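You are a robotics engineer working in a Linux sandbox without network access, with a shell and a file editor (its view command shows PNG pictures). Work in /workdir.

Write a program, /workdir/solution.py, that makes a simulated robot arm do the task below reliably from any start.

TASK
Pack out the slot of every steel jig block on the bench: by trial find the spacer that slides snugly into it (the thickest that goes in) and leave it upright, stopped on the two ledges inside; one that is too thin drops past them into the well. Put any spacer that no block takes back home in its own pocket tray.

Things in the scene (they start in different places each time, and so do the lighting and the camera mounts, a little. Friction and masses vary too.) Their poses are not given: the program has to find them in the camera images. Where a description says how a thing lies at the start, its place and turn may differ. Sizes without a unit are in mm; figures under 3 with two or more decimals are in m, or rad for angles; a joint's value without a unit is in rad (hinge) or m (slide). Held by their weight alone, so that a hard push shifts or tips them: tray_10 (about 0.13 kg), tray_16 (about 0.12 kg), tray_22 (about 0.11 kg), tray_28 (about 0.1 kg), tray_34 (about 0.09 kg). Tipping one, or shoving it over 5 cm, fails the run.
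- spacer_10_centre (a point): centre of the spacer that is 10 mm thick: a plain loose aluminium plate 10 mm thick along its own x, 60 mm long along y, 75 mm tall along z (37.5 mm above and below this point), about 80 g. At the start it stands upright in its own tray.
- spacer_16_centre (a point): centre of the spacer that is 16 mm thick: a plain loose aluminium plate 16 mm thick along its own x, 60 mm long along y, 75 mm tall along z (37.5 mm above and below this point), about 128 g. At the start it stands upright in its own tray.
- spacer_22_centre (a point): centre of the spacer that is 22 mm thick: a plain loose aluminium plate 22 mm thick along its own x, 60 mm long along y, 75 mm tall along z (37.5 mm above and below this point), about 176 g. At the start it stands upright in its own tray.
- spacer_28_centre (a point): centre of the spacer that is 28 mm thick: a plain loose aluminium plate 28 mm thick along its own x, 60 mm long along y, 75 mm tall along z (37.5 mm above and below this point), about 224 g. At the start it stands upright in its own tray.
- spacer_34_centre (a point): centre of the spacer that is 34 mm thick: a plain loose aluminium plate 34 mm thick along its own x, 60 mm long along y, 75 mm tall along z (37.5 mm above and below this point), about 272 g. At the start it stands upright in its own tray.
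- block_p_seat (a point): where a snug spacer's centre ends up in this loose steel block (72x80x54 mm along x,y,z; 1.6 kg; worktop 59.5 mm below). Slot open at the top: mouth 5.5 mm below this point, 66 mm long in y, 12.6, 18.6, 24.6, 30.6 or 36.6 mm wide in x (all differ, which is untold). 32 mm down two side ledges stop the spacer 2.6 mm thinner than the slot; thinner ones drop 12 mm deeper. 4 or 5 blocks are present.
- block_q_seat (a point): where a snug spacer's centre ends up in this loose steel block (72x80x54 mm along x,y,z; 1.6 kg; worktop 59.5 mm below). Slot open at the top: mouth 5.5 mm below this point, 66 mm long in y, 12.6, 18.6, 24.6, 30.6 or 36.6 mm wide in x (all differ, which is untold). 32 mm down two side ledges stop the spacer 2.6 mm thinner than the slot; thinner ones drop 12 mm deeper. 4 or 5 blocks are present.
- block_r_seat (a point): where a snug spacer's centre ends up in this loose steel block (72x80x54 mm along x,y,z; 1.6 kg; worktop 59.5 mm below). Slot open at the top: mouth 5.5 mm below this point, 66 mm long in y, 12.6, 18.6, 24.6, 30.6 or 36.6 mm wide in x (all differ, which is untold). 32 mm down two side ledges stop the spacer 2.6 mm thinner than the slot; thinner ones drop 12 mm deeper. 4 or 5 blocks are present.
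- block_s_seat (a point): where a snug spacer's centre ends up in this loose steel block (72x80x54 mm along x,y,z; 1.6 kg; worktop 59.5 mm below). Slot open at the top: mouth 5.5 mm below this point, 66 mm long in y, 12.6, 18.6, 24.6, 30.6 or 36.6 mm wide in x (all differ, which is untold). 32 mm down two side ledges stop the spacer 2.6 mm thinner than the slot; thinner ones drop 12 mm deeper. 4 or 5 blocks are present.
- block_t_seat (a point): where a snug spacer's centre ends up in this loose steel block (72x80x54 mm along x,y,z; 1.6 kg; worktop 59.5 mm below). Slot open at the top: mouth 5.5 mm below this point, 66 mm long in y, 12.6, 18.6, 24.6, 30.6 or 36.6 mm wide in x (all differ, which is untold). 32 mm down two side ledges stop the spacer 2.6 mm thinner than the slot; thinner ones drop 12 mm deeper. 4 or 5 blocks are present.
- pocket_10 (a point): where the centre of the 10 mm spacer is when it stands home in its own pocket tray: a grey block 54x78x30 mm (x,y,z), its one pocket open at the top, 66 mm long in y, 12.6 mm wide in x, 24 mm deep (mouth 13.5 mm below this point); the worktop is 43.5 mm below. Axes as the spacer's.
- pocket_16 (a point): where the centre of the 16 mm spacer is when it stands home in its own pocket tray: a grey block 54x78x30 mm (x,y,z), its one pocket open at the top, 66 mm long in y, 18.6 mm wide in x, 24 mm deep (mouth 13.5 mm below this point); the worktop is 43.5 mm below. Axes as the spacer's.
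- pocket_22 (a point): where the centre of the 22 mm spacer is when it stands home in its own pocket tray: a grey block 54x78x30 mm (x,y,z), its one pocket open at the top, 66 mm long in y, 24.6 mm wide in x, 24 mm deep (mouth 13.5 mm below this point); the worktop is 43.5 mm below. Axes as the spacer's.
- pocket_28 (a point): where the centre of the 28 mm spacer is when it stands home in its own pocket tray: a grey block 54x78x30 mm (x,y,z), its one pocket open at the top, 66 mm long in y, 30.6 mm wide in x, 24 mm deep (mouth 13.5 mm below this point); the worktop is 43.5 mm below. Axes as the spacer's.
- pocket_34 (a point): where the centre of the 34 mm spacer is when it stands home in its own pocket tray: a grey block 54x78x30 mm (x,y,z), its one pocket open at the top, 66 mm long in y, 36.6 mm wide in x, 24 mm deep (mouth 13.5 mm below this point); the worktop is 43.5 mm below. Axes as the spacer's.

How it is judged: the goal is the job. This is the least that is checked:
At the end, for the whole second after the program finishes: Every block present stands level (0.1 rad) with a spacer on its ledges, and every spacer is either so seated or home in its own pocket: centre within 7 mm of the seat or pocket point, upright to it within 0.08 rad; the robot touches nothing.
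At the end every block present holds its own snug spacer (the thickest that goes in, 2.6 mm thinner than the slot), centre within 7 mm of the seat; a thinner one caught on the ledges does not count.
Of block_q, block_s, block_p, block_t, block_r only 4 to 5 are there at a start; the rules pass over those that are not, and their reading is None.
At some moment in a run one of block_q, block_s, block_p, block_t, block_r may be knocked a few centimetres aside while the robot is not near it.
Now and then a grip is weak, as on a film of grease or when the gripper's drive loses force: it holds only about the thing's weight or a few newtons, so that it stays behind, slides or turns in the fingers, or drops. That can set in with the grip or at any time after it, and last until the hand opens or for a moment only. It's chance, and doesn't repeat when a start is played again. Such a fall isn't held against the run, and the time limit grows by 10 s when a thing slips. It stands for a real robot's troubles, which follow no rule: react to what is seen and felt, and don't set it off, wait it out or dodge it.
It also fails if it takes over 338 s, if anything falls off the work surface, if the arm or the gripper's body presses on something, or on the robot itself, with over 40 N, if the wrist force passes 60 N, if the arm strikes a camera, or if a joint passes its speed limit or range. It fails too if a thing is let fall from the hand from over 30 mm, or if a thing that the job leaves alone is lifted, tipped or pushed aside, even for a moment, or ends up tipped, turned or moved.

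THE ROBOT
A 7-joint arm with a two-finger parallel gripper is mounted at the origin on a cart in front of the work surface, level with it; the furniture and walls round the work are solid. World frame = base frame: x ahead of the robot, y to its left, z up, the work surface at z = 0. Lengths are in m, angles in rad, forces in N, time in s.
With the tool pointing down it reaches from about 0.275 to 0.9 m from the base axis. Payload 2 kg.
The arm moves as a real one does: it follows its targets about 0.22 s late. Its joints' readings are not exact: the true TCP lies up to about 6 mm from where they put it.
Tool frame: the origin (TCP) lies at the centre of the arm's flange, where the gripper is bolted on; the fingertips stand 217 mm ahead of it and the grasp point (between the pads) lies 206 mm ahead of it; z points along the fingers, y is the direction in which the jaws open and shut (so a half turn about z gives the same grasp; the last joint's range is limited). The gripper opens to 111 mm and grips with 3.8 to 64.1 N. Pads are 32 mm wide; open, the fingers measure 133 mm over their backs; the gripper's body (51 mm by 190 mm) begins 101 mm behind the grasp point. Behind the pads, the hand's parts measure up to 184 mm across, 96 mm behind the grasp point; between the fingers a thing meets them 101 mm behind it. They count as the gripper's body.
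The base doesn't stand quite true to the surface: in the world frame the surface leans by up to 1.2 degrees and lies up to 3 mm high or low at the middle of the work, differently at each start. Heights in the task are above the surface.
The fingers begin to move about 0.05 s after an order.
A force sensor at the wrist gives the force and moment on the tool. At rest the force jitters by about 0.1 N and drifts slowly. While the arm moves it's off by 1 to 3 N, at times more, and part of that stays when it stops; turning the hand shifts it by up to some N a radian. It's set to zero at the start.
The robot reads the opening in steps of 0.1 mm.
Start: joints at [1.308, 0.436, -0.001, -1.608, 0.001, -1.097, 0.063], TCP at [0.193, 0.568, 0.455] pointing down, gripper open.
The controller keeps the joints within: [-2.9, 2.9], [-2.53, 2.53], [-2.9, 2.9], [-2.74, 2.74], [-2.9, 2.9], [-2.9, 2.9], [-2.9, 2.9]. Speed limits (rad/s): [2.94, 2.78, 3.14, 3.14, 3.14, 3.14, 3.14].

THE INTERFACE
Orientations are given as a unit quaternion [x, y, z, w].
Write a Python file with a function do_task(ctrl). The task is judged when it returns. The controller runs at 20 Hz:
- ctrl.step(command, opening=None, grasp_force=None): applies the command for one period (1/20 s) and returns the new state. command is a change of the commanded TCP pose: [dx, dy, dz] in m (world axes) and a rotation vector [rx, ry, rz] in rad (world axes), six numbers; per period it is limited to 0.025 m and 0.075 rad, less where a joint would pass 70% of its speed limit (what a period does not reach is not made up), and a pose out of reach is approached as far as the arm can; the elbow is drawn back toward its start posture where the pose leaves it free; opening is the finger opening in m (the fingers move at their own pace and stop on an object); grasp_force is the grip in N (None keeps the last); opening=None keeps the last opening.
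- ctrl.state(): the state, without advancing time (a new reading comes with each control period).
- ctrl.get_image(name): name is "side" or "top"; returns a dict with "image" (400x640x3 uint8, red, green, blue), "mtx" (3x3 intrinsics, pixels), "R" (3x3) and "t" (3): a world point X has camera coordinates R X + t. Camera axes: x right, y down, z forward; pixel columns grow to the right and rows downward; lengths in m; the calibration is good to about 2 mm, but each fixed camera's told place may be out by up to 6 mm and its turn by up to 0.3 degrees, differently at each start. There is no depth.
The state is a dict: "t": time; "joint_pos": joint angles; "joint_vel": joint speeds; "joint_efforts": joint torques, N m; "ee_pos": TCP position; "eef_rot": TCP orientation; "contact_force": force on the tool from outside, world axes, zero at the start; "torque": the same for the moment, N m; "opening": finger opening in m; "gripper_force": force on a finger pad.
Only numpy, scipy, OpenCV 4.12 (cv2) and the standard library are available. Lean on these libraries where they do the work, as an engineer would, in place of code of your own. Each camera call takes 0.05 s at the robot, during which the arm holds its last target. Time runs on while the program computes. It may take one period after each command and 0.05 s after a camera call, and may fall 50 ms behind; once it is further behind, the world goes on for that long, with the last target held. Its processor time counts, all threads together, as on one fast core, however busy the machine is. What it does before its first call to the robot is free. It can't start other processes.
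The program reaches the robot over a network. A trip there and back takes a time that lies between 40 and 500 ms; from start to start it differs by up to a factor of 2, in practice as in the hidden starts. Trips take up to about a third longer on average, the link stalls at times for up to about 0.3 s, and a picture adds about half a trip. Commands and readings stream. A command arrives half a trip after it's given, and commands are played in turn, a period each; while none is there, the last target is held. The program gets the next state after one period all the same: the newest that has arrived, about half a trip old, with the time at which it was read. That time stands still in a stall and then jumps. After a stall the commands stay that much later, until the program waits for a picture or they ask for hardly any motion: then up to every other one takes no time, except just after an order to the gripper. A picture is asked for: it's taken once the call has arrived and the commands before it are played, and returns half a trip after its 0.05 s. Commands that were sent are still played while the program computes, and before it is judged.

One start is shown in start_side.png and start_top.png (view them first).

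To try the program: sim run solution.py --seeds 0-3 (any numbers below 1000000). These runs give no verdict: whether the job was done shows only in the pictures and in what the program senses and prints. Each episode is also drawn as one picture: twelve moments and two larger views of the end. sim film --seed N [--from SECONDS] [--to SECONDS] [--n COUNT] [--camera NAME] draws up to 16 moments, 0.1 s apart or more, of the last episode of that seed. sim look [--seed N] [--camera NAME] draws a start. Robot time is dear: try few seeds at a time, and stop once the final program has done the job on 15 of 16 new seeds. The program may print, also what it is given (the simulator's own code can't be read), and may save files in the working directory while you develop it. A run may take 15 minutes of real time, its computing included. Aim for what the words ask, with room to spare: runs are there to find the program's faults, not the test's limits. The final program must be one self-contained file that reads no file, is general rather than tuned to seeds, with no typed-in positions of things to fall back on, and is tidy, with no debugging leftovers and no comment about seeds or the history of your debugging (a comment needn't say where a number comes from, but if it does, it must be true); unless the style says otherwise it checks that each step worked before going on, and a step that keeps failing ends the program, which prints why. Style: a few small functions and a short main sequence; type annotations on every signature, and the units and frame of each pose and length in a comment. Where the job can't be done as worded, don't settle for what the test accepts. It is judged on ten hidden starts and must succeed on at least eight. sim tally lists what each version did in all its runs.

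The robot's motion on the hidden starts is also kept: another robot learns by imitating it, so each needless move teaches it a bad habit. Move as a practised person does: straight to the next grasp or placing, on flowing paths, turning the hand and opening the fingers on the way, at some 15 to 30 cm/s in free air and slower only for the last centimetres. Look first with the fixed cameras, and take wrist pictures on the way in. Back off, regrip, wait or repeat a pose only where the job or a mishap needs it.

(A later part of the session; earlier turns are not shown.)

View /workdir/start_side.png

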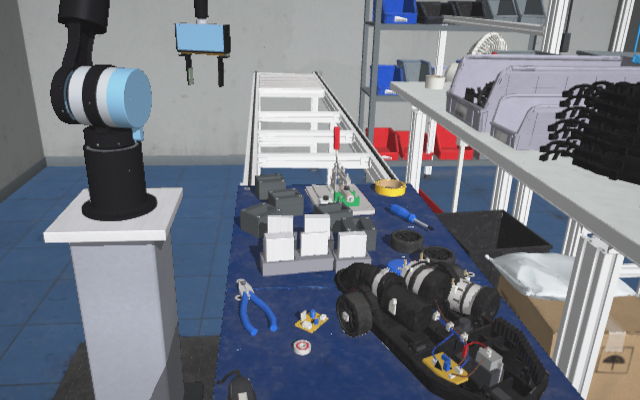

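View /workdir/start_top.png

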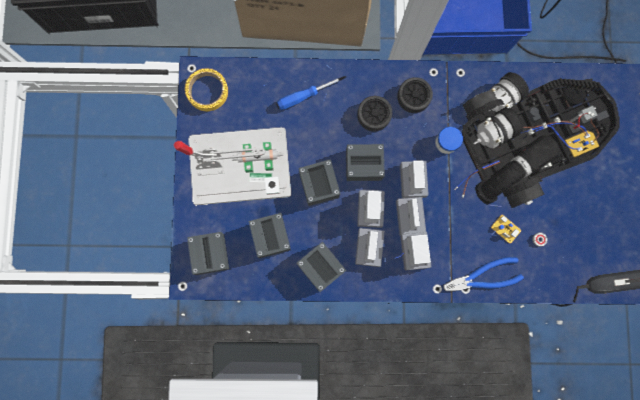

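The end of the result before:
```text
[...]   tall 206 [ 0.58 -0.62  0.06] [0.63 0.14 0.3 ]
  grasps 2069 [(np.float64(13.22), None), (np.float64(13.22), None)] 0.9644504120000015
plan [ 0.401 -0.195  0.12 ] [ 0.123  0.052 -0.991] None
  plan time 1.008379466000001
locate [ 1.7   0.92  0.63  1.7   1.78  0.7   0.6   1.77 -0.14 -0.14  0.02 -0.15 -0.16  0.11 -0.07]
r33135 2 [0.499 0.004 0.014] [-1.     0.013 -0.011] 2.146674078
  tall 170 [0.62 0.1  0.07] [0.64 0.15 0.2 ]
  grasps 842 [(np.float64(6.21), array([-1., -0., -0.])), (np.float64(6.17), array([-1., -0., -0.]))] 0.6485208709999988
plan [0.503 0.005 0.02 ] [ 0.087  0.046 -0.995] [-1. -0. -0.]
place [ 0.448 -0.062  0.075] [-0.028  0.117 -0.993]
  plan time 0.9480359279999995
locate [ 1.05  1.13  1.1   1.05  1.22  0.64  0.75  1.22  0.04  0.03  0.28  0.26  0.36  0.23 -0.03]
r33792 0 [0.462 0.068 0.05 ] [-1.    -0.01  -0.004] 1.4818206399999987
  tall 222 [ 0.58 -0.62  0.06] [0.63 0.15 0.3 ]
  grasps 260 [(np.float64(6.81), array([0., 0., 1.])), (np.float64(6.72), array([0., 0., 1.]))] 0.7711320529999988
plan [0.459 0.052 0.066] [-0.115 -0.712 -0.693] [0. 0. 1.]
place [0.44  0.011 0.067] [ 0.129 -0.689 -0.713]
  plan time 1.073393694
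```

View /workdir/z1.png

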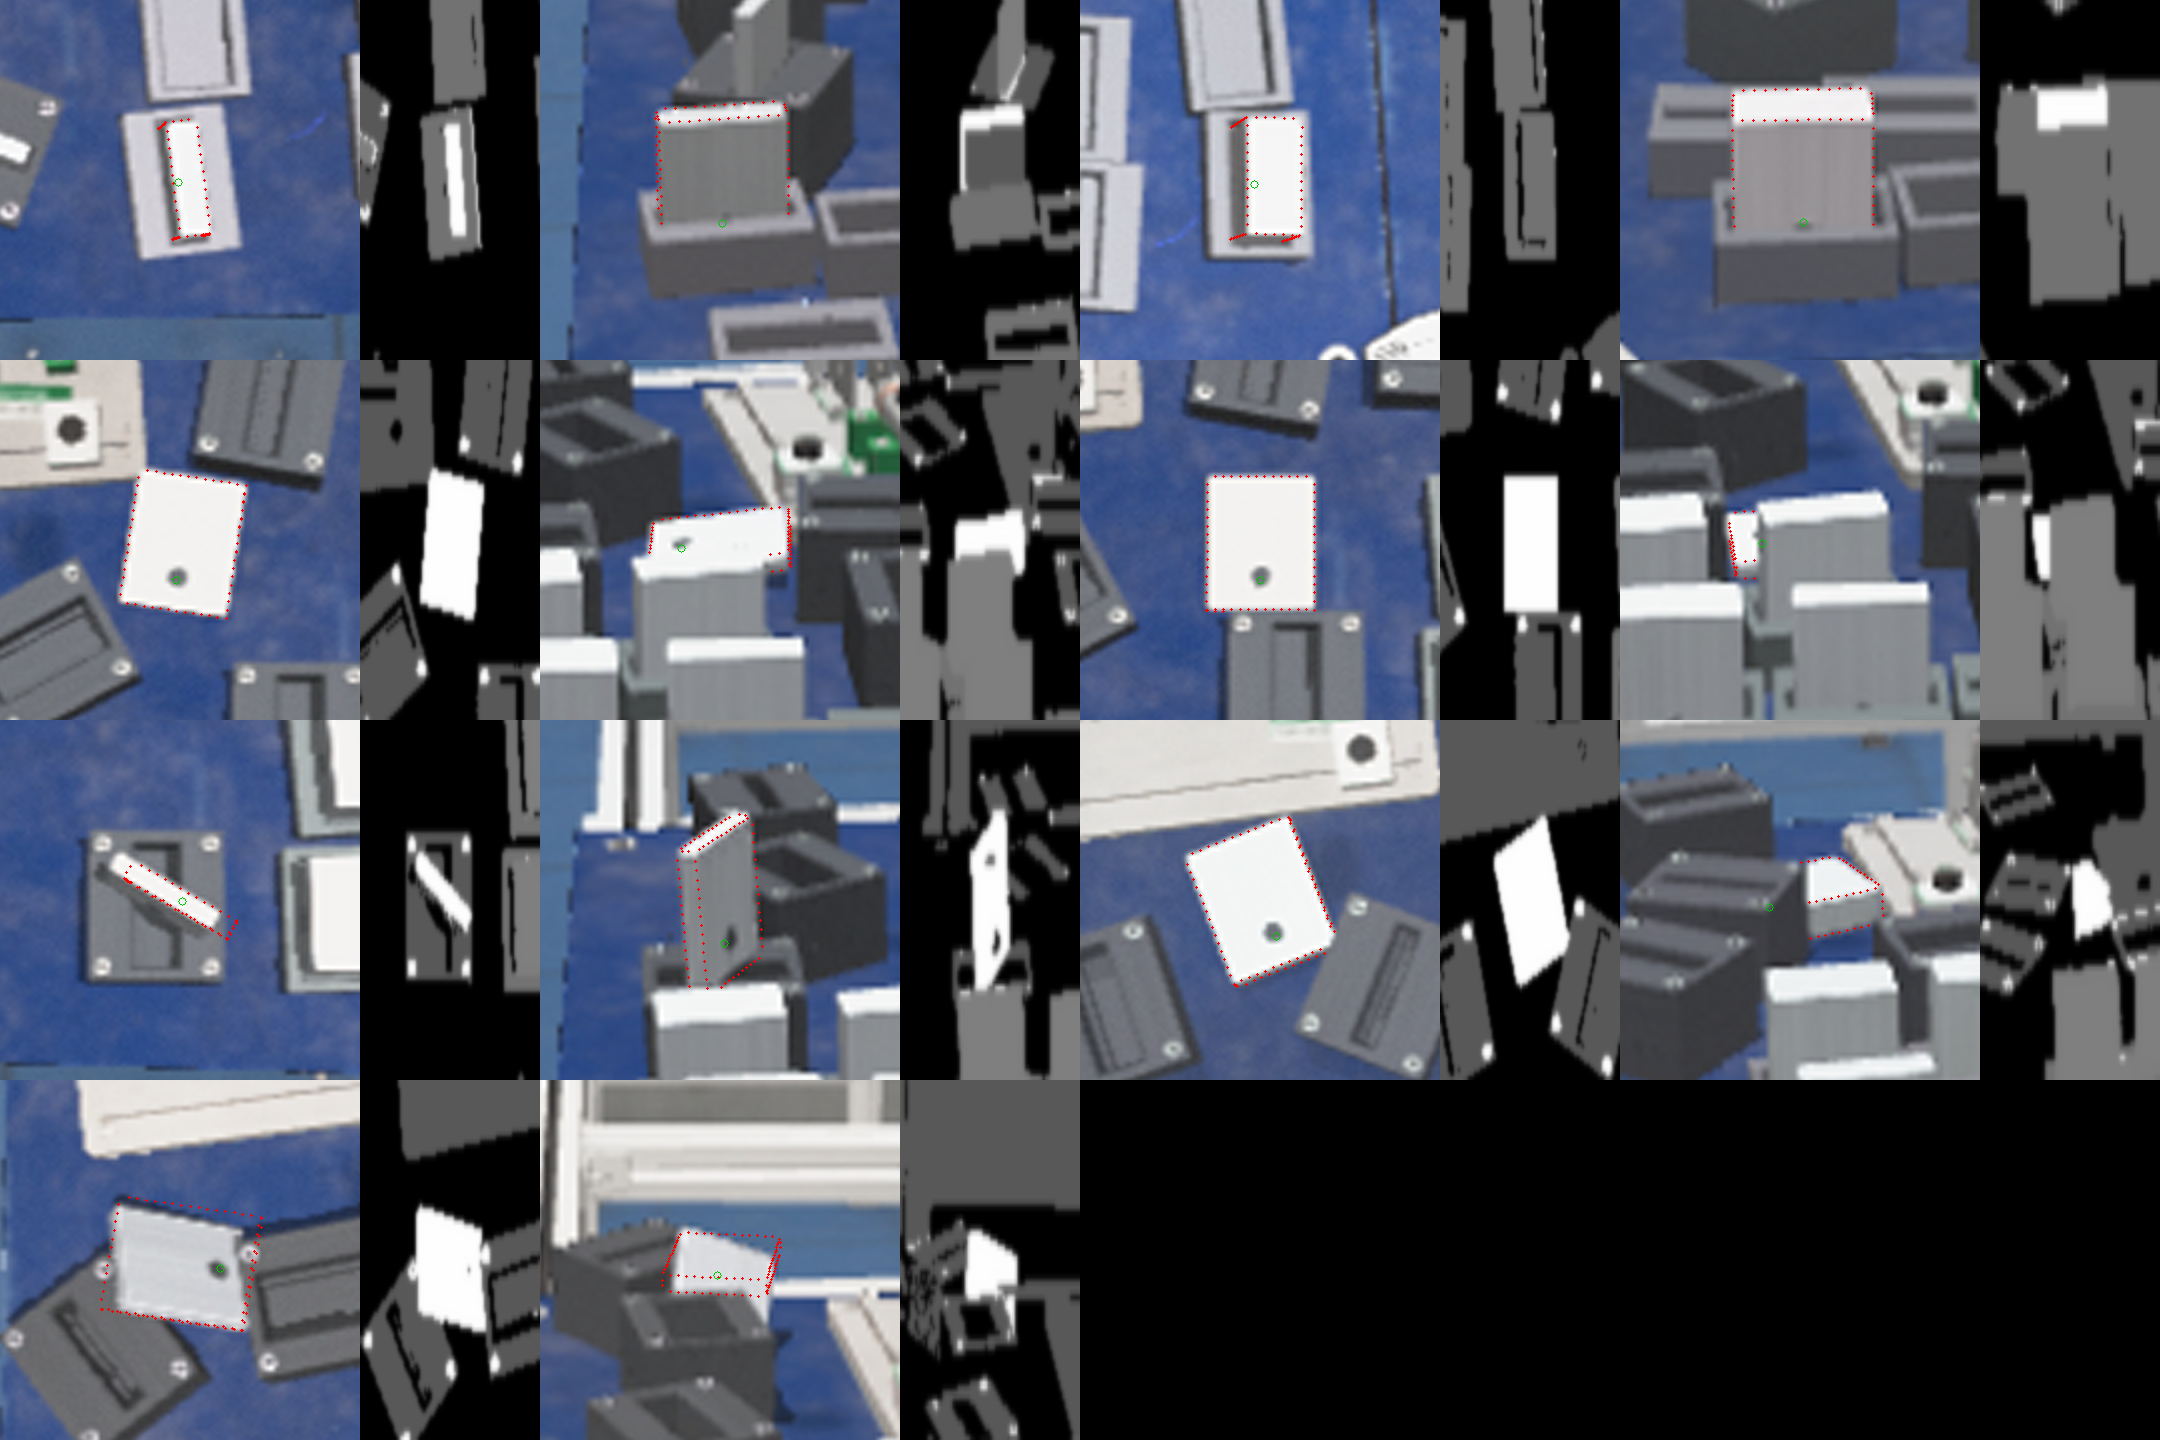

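```bash
cd /workdir && wc -l p1.py p2.py && cat p1.py
```

```bash
cd /workdir && sed -n 1,420p p2.py
```

```bash
cd /workdir && sed -n '421,$p' p2.py; cat wrap.py drop.py replay.py; sim tally
```

```text
  396 p1.py
  935 p2.py
 1331 total
"""Pack each jig block's slot with its snug spacer.

The cameras give every pose and a first guess at each slot's width; the spacer is then tried in
the slot, and only a stop on the ledges counts as a fit.

Lengths are in m, angles in rad, forces in N. Poses are in the world frame as the top camera sees
it, unless marked "arm frame": the world frame as the arm's joint readings give it. The two lie
some millimetres apart, which is measured by finding the hand in the pictures.
"""
from __future__ import annotations

import itertools
from dataclasses import dataclass, field, replace
from typing import Any, Callable, Sequence

import cv2
import numpy as np
from scipy import ndimage
from scipy.optimize import differential_evolution, linear_sum_assignment
from scipy.spatial import cKDTree
from scipy.spatial.transform import Rotation, Slerp

Array = np.ndarray

# Parts, m, in their own axes: x across the slot, y along it, z up.
THICKNESS = np.array([0.010, 0.016, 0.022, 0.028, 0.034])  # indexed by a spacer's "size"
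SPACER_LENGTH, SPACER_HEIGHT = 0.060, 0.075
PLAY = np.array([0.0013, 0.003])  # how far a snug spacer may be off centre in x, y
BLOCK_HALF, LEDGE_DEPTH, WELL_DEPTH = np.array([0.036, 0.040, 0.027]), 0.032, 0.044
SLOT_SHADE = 0.0015  # how far beyond a slot's edge the top face looks darker
TRAY_HALF, POCKET_DEPTH = np.array([0.027, 0.039, 0.015]), 0.024
SCREWS = np.array([[1, 1, 0], [1, -1, 0], [-1, -1, 0], [-1, 1, 0]]) * [0.0295, 0.0335, 0]
SCREW_HEIGHT = 0.0015
DOT_BELOW_CENTRE = 0.021  # the dark dot on a spacer's face

# Hand, m, along the tool's z from the flange.
GRASP_POINT, FINGERTIP = 0.206, 0.217
UP = np.array([0.0, 0.0, 1.0])


# ---------------------------------------------------------------- boxes and cameras

@dataclass(frozen=True)
class Box:
    axes: Array  # 3x3, own axes as columns, world frame
    centre: Array  # m, world frame
    half: Array  # m, half sizes along own axes
    tone: int = 0  # -1 darker, +1 brighter than what is round it, 0 unknown

    @property
    def top(self) -> Array:
        """Centre of the +z face (m, world frame)."""
        return self.centre + self.axes[:, 2] * self.half[2]

    @property
    def highest(self) -> float:
        """World z (m) of the highest corner."""
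        return self.centre[2] + np.abs(self.axes[2]) @ self.half

    def moved(self, shift: Array, turn: Sequence[float] = (0, 0, 0)) -> Box:
        """Shifted (m) and turned about its centre (rotation vector, rad), world axes."""
        return replace(self, axes=turning(turn) @ self.axes, centre=self.centre + shift)

    def distance(self, points: Array) -> Array:
        """Distance (m) of world points from the box, negative inside."""
        out = np.abs((points - self.centre) @ self.axes) - self.half
        return np.linalg.norm(out.clip(0), axis=-1) + out.max(-1).clip(max=0)


def turning(vector: Sequence[float]) -> Array:
    """Rotation matrix of a rotation vector (rad)."""
    return cv2.Rodrigues(np.asarray(vector, float))[0]


def turn_onto(direction: Array, target: Array) -> Array:
    """The least rotation (matrix) that lays one direction on another."""
    return Rotation.align_vectors([target], [direction])[0].as_matrix()


def spacer_half(size: int) -> Array:
    return np.array([THICKNESS[size], SPACER_LENGTH, SPACER_HEIGHT]) / 2


def is_blue(colours: Array) -> Array:
    """Whether RGB colours are the bench's deep blue."""
    return colours[..., 2] > 1.3 * colours[..., 1] + 8


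class View:
    """One picture with its calibration."""

    def __init__(self, shot: dict[str, Any]) -> None:
        self.image = np.asarray(shot["image"], np.float32)
        self.grey = self.image[..., 1].copy()
        self.matrix = np.asarray(shot["mtx"]) @ shot["R"]
        self.eye = -np.asarray(shot["R"]).T @ shot["t"]  # m, world frame
        self.right, self.focal = np.asarray(shot["R"])[0], shot["mtx"][0][0]

    def project(self, points: Array) -> Array:
        """Pixels of world points (m)."""
        q = (points - self.eye) @ self.matrix.T
        return q[..., :2] / q[..., 2:]

    def rays(self, pixels: Array) -> Array:
        rays = np.insert(np.asarray(pixels, float), 2, 1, axis=-1) @ np.linalg.inv(self.matrix).T
        return rays / np.linalg.norm(rays, axis=-1, keepdims=True)

    def on_plane(self, pixels: Array, plane: Array, height: float) -> Array:
        """World points (m) seen at pixels, `height` m above the plane z = plane . (x, y, 1)."""
        rays, normal = self.rays(pixels), np.append(-plane[:2], 1)
        reach = (plane[2] + height - self.eye @ normal) / (rays @ normal)
        return self.eye + rays * reach[..., None]

    def cast(self, pixels: Array, boxes: Sequence[Box]) -> tuple[Array, Array]:
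        """Range (m, inf if none) and tone of the first box seen at each pixel."""
        rays = self.rays(pixels)
        ranges, tones = np.full(len(rays), np.inf), np.zeros(len(rays))
        for box in boxes:
            start, slope = (self.eye - box.centre) @ box.axes, 1 / (rays @ box.axes + 1e-12)
            middle, spread = -start * slope, box.half * np.abs(slope)
            enter, leave = (middle - spread).max(1), (middle + spread).min(1)
            hit = (enter < leave) & (enter < ranges)
            ranges[hit], tones[hit] = enter[hit], box.tone
        return ranges, tones

    def colours(self, points: Array) -> Array:
        """RGB seen at world points (m)."""
        pixels = np.int32(self.project(points) + 0.5).clip(0, np.array(self.grey.shape[::-1]) - 1)
        return self.image[pixels[..., 1], pixels[..., 0]]

    def patch(self, origin: Array, axes: Array, xs: Array, ys: Array) -> Array:
        """Brightness on the grid xs by ys (m) in the xy plane of a world pose."""
        grid = np.stack(np.broadcast_arrays(xs[:, None], ys[None, :], 0.0), -1)
        pixels = self.project(origin + grid @ axes.T).astype(np.float32)
        return cv2.remap(self.grey, pixels, None, cv2.INTER_LINEAR)


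# ---------------------------------------------------------------- fitting boxes to picture edges

ACROSS = np.arange(-10, 10.01, 0.125)  # px, where an edge is looked for, across its predicted line


def edge_samples(boxes: Sequence[Box]) -> tuple[Array, Array, Array]:
    """Points along all edges: box index, place in the unit cube, world direction of the edge."""
    rows = []
    for (index, box), axis in itertools.product(enumerate(boxes), range(3)):
        along = np.linspace(-1, 1, int(box.half[axis] / 0.0025) + 2)[1:-1, None]
        for corner in itertools.product((-1, 1), repeat=2):
            row = np.tile(np.r_[index, np.insert(corner, axis, 0), box.axes[:, axis]], along.shape)
            row[:, 1 + axis] = along[:, 0]
            rows.append(row)
    rows = np.vstack(rows)
    return rows[:, 0].astype(int), rows[:, 1:4], rows[:, 4:]


def box_points(boxes: Sequence[Box], index: Array, unit: Array) -> Array:
    """World points (m) at places in the unit cubes of the indexed boxes."""
    spans = np.array([box.axes * box.half for box in boxes])[index]
    return np.array([box.centre for box in boxes])[index] + np.einsum("nij,nj->ni", spans, unit)


def edge_peaks(view: View, pixels: Array, normals: Array, boxes: Sequence[Box]) -> Array:
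    """Strength (0..1) of the picture edges at ACROSS along each normal; wrong polarity gives 0."""
    lines = (pixels[:, None] + ACROSS[:, None] * normals[:, None]).astype(np.float32)
    colours = cv2.remap(view.image, lines, None, cv2.INTER_CUBIC)
    slope = colours[:, 8:] - colours[:, :-8]
    slope = cv2.copyMakeBorder(slope, 0, 0, 4, 4, cv2.BORDER_CONSTANT)
    power = np.einsum("ijk,ijk->ij", slope, slope)
    polarity = view.cast(pixels + normals / 2, boxes)[1] - view.cast(pixels - normals / 2, boxes)[1]
    peak = (power == cv2.dilate(power, np.ones((1, 9)))) & (slope[..., 1] * polarity[:, None] >= 0)
    return peak * power / (power + 25**2)


def fit_edges(views: Sequence[View], model: Callable[[Array], list[Box]], sigma: Sequence[float],
              others: Sequence[Box] = (), search: bool = True) -> tuple[Array, float]:
    """The parameters, expected within `sigma` of zero, that lay the model's edges on the pictures'.

    `others` only hide things. Also returns the share (0..1) of the visible edges that were found.
    """
    count = len(sigma)
    boxes = model(np.zeros(count))
    index, unit, direction = edge_samples(boxes)
    points = box_points(boxes, index, unit)
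    nudged = np.array([box_points(model(step), index, unit) for step in np.diag(sigma) / 100])
    jacobian, peaks = [], []
    for view in views:
        ranges = view.cast(view.project(points), [*boxes, *others])[0]
        seen = ranges > np.linalg.norm(points - view.eye, axis=1) - 0.001
        if not seen.any():
            continue
        pixels = view.project(points[seen])
        normals = (view.project(points[seen] + direction[seen] / 1000) - pixels)[:, ::-1] * [1, -1]
        normals /= np.linalg.norm(normals, axis=1, keepdims=True)
        jacobian.append(100 * ((view.project(nudged[:, seen]) - pixels) * normals).sum(2).T)
        peaks.append(edge_peaks(view, pixels, normals, [*boxes, *others]))
    if not peaks:
        return np.zeros(count), 0.0
    jacobian, peaks, x = np.vstack(jacobian), np.vstack(peaks), np.zeros(count)
    if search:  # coarse grid search, two parameters at a time
        blurred = ndimage.gaussian_filter1d(peaks, 5, axis=1)
        grid = list(itertools.product(np.linspace(-2.5, 2.5, 21), repeat=2))
        for first in [*range(0, count - 1, 2)] * min(2, count // 2):
            trials = np.tile(x, (len(grid), 1))
            trials[:, first:first + 2] = grid
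            columns = ((trials @ jacobian.T - ACROSS[0]) * 8 + 0.5).astype(int)
            hits = blurred[np.arange(len(peaks)), columns.clip(0, len(ACROSS) - 1)]
            x = trials[hits.sum(1).argmax()]
    rows, columns = np.nonzero(peaks > 0.02)
    slopes, offsets = jacobian[rows], ACROSS[columns]
    for width in np.linspace(1.0, 0.3, 15).clip(0.5):  # px; reweighted least squares
        weights = peaks[rows, columns] * np.exp(-0.5 * ((offsets - slopes @ x) / width) ** 2)
        x = np.linalg.solve(slopes.T * weights @ slopes + np.eye(count), slopes.T * weights @ offsets)
    return x * sigma, weights.sum() / len(peaks)


def fit_on_bench(view: View, boxes: list[Box], others: Sequence[Box] = ()) -> tuple[list[Box], float]:
    """Refine the place and turn of boxes that share a vertical axis; also the share of edges found."""
    def model(x: Array) -> list[Box]:
        return [box.moved(boxes[0].axes[:, :2] @ x[:2], boxes[0].axes[:, 2] * x[2]) for box in boxes]
    x, quality = fit_edges([view], model, [0.002, 0.002, 0.05], others, search=False)
    return model(x), quality


# ---------------------------------------------------------------- finding the parts

def standing(top: Array, yaw: float, half: Array, plane: Array, tone: int = 0) -> Box:
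    """A box square to the bench plane, its top centre at `top` (m, world), its x at `yaw` (rad)."""
    axes = turning([plane[1], -plane[0], 0]) @ turning([0, 0, yaw])
    return Box(axes, top - axes[:, 2] * half[2], half, tone)


def within_reach(points: Array) -> Array:
    return (points[..., 0] > 0.2) & (np.hypot(points[..., 0], points[..., 1]) < 0.85)


def centre_on_screws(view: View, block: Box) -> tuple[Box, float]:
    """The block moved onto its four screw heads, and the faintest head's contrast (0..1)."""
    xs = np.linspace(-0.0055, 0.0055, 23)
    radius = np.hypot(xs[:, None], xs)
    disc, surround = radius < 0.0056, np.abs(radius - 0.0055) < 0.0005
    for _ in range(4):
        heads = np.array([view.patch(block.top + block.axes @ screw, block.axes, xs, xs)
                          for screw in SCREWS + SCREW_HEIGHT * UP])
        heads /= np.median(heads[:, surround], axis=1)[:, None, None] + 1e-6
        heads = (heads - 1.06).clip(1e-6, 0.3) / 0.3 * disc
        offsets = np.c_[heads.sum(2) @ xs, heads.sum(1) @ xs, np.zeros(4)]
        offsets /= heads.sum((1, 2))[:, None]
        turn = np.cross(SCREWS, offsets).sum(0) / (SCREWS**2).sum()
        block = block.moved(block.axes @ offsets.mean(0), block.axes @ turn)
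    return block, heads[:, radius < 0.0035].mean(1).min()


def find_blocks(view: View, plane: Array) -> list[Box]:
    """Every block whose four screws show at the corners of a grey face."""
    blobs = cv2.GaussianBlur(view.grey, (0, 0), 1.5) - cv2.GaussianBlur(view.grey, (0, 0), 3.0)
    pixels = np.argwhere((blobs == cv2.dilate(blobs, np.ones((5, 5)))) & (blobs > 7))[:, ::-1]
    spots = view.on_plane(pixels, plane, 2 * BLOCK_HALF[2])
    spots = spots[within_reach(spots)]
    tree = cKDTree(spots)
    a, b = spots[tree.query_pairs(0.096, output_type="ndarray").T]
    diagonal = np.linalg.norm(b - a, axis=1) > 0.083
    tops, span = ((a + b) / 2)[diagonal], (b - a)[diagonal]
    yaws = np.arctan2(span[:, 1], span[:, 0]) - np.arctan2(SCREWS[0, 1], SCREWS[0, 0])
    corner = Rotation.from_rotvec(yaws[:, None] * UP).apply(SCREWS[1])
    misses = np.maximum(tree.query(tops + corner)[0], tree.query(tops - corner)[0])
    blocks = []
    for k in np.argsort(misses)[:np.sum(misses < 0.0055)]:
        block = standing(tops[k], yaws[k], BLOCK_HALF, plane)
        colour = view.colours(block.top + SCREWS * [1, 0.4, 0] @ block.axes.T)
        grey = (np.ptp(colour, axis=1) < 0.25 * colour.max(1)).all() and 40 < colour.mean() < 190
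        if grey and all(other.distance(block.centre) > 0.02 for other in blocks):
            block, contrast = centre_on_screws(view, block)
            if contrast > 0.16 and fit_on_bench(view, [block])[1] > 0.2:
                blocks.append(block)
    return blocks


def slot_width(view: View, block: Box) -> float:
    """Width (m) of a block's slot, from where the top face first darkens on either side."""
    xs = np.arange(0.025, 0, -0.0002)
    reach = []
    for side in (-1, 1):
        rows = view.patch(block.top, block.axes, side * xs, np.linspace(-0.029, 0.029, 30))
        dark = 1 - (rows / rows[:10].mean(0)).mean(1)
        first = np.argmax(dark > 0.04)
        depth = dark[first:first + 15].max()
        reach.append(xs[np.argmax(dark > max(depth / 2, 0.03))] if depth > 0.04 else 0.0)
    return max(sum(reach), 2 * max(reach) - 0.002) - 2 * SLOT_SHADE


def tray_under(spacer: Box) -> Box:
    drop = SPACER_HEIGHT / 2 - POCKET_DEPTH + TRAY_HALF[2]
    return Box(spacer.axes, spacer.centre - spacer.axes[:, 2] * drop, TRAY_HALF)


def bright_bars(view: View, plane: Array) -> list[Box]:
    """Bright bars with the outline of a spacer's top, as spacers standing in their trays."""
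    height = 2 * TRAY_HALF[2] - POCKET_DEPTH + SPACER_HEIGHT
    bars = []
    for level in range(240, 170, -6):
        mask = cv2.morphologyEx(np.uint8(view.grey > level), cv2.MORPH_OPEN, np.ones((2, 2)))
        for outline in cv2.findContours(mask, cv2.RETR_LIST, cv2.CHAIN_APPROX_NONE)[0]:
            if not 45 < len(outline) < 130:
                continue
            points = view.on_plane(outline[:, 0] - 0.5, plane, height)
            middle, (width, length), degrees = cv2.minAreaRect(np.float32(points[:, :2]))
            if width > length:
                width, length, degrees = length, width, degrees + 90
            top = np.array([*middle, points[:, 2].mean()])
            filled = cv2.contourArea(np.float32(points[:, :2])) > 0.7 * width * length
            if (filled and 0.054 < length < 0.064 and 0.004 < width < 0.038 and within_reach(top)
                    and all(bar.distance(top) > 0.01 for bar in bars)):
                half = np.array([width + 0.002, SPACER_LENGTH, SPACER_HEIGHT]) / 2
                bars.append(standing(top, np.radians(degrees), half, plane, tone=1))
    return bars


def fit_lid(view: View, bar: Box, size: int) -> tuple[Box, float]:
    """A spacer of this size fitted to a bright bar by its top face; also the share of edges found."""
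    lid = Box(bar.axes, bar.top, spacer_half(size) * [1, 1, 0.01], tone=1)
    (lid,), quality = fit_on_bench(view, [lid])
    return Box(lid.axes, bar.centre + lid.centre - bar.top, spacer_half(size), tone=1), quality


def find_spacers(view: View, plane: Array) -> list[Box]:
    """The spacers in their trays, thinnest first."""
    bars = bright_bars(view, plane)
    scores, fits = np.zeros((len(THICKNESS), len(bars))), {}
    for size, (k, bar) in itertools.product(range(len(THICKNESS)), enumerate(bars)):
        if abs(2 * bar.half[0] - THICKNESS[size]) < 0.006:
            spacer, quality = fit_lid(view, bar, size)
            fits[size, k] = spacer
            scores[size, k] = quality + fit_on_bench(view, [spacer, tray_under(spacer)])[1]
    return [fits[pair] for pair in zip(*linear_sum_assignment(scores, maximize=True)) if pair in fits]


def seated(holder: Box, size: int, depth: float) -> Box:
    """A spacer standing `depth` m deep in a block's slot or a tray's pocket."""
    centre = holder.top + holder.axes[:, 2] * (SPACER_HEIGHT / 2 - depth)
    return Box(holder.axes, centre, spacer_half(size))


def stands_at(side: View, spacer: Box, others: Sequence[Box]) -> bool:
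    """Whether the side view shows the spacer in this place, and no lower."""
    x, quality = fit_edges([side], lambda x: [spacer.moved(side.right * x[0] + UP * x[1])],
                           [0.0015, 0.005], others)
    print('stands', x * 1e3, quality)
    return quality > 0.4 and abs(x[0]) < 0.005 and -0.0052 < x[1] < 0.007


def onto_plane(view: View, box: Box, old: Array, new: Array) -> Box:
    """The box that looks the same in the view, if the bench plane is `new` and not `old`."""
    height = box.top[2] - old @ [*box.top[:2], 1]
    top = view.on_plane(view.project(box.top), new, height)
    return standing(top, np.arctan2(box.axes[1, 0], box.axes[0, 0]), box.half, new, box.tone)


def fit_bench(top: View, side: View, boxes: list[Box], plane: Array) -> Array:
    """The bench plane that makes boxes found from above match the side view too.

    The side camera is shifted sideways to agree with the top one.
    """
    middle = np.mean([box.centre for box in boxes], axis=0)

    def tilted(x: Array) -> Array:
        return plane + [x[2], x[3], x[1] - x[2:4] @ middle[:2]]

    def model(x: Array) -> list[Box]:
        return [onto_plane(top, box, plane, tilted(x)).moved(side.right * x[0]) for box in boxes]

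    x, _ = fit_edges([side], model, [0.008, 0.006, 0.012, 0.012])
    side.eye = side.eye - side.right * x[0]
    return tilted(x)


def tall_things(top: View, side: View, plane: Array) -> Array:
    """World points (m) on and under tall, vividly coloured things, by matching hues in both views."""
    def hue(colours: Array) -> Array:
        chroma = colours - colours.mean(-1, keepdims=True)
        vivid = (np.ptp(colours, axis=-1) > 0.4 * colours.max(-1) + 15) & (colours.argmax(-1) != 2)
        return chroma / (np.linalg.norm(chroma, axis=-1, keepdims=True) + 1e-6) * vivid[..., None]

    pixels = np.argwhere(hue(top.image).any(-1))[:, ::-1]
    points = np.vstack([top.on_plane(pixels, plane, height) for height in np.arange(0.1, 0.35, 0.01)])
    points = points[within_reach(points) & ((hue(top.colours(points)) * hue(side.colours(points))).sum(1) > 0.9)]
    return np.unique(np.vstack([points * [1, 1, share] for share in np.linspace(0.5, 1, 8)]).round(2), axis=0)


def hand_boxes(axes: Array, grasp: Array, opening: float) -> list[Box]:
    """The gripper's body, its black end caps and fingers, for a grasp point (m, world frame)."""
    parts = [([0, 0, 0.0454], [0.0252, 0.0894, 0.0449], 0)]  # m, tool frame: centre, half size
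    parts += [([0, side * 0.092, 0.0454], [0.0252, 0.0026, 0.0449], -1) for side in (-1, 1)]
    parts += [([0, side * (opening / 2 + 0.0067), 0.1635], [0.016, 0.0037, 0.0535], -1)
              for side in (-1, 1)]
    return [Box(axes, grasp + axes @ (centre - GRASP_POINT * UP), np.array(half), tone)
            for centre, half, tone in parts]
```

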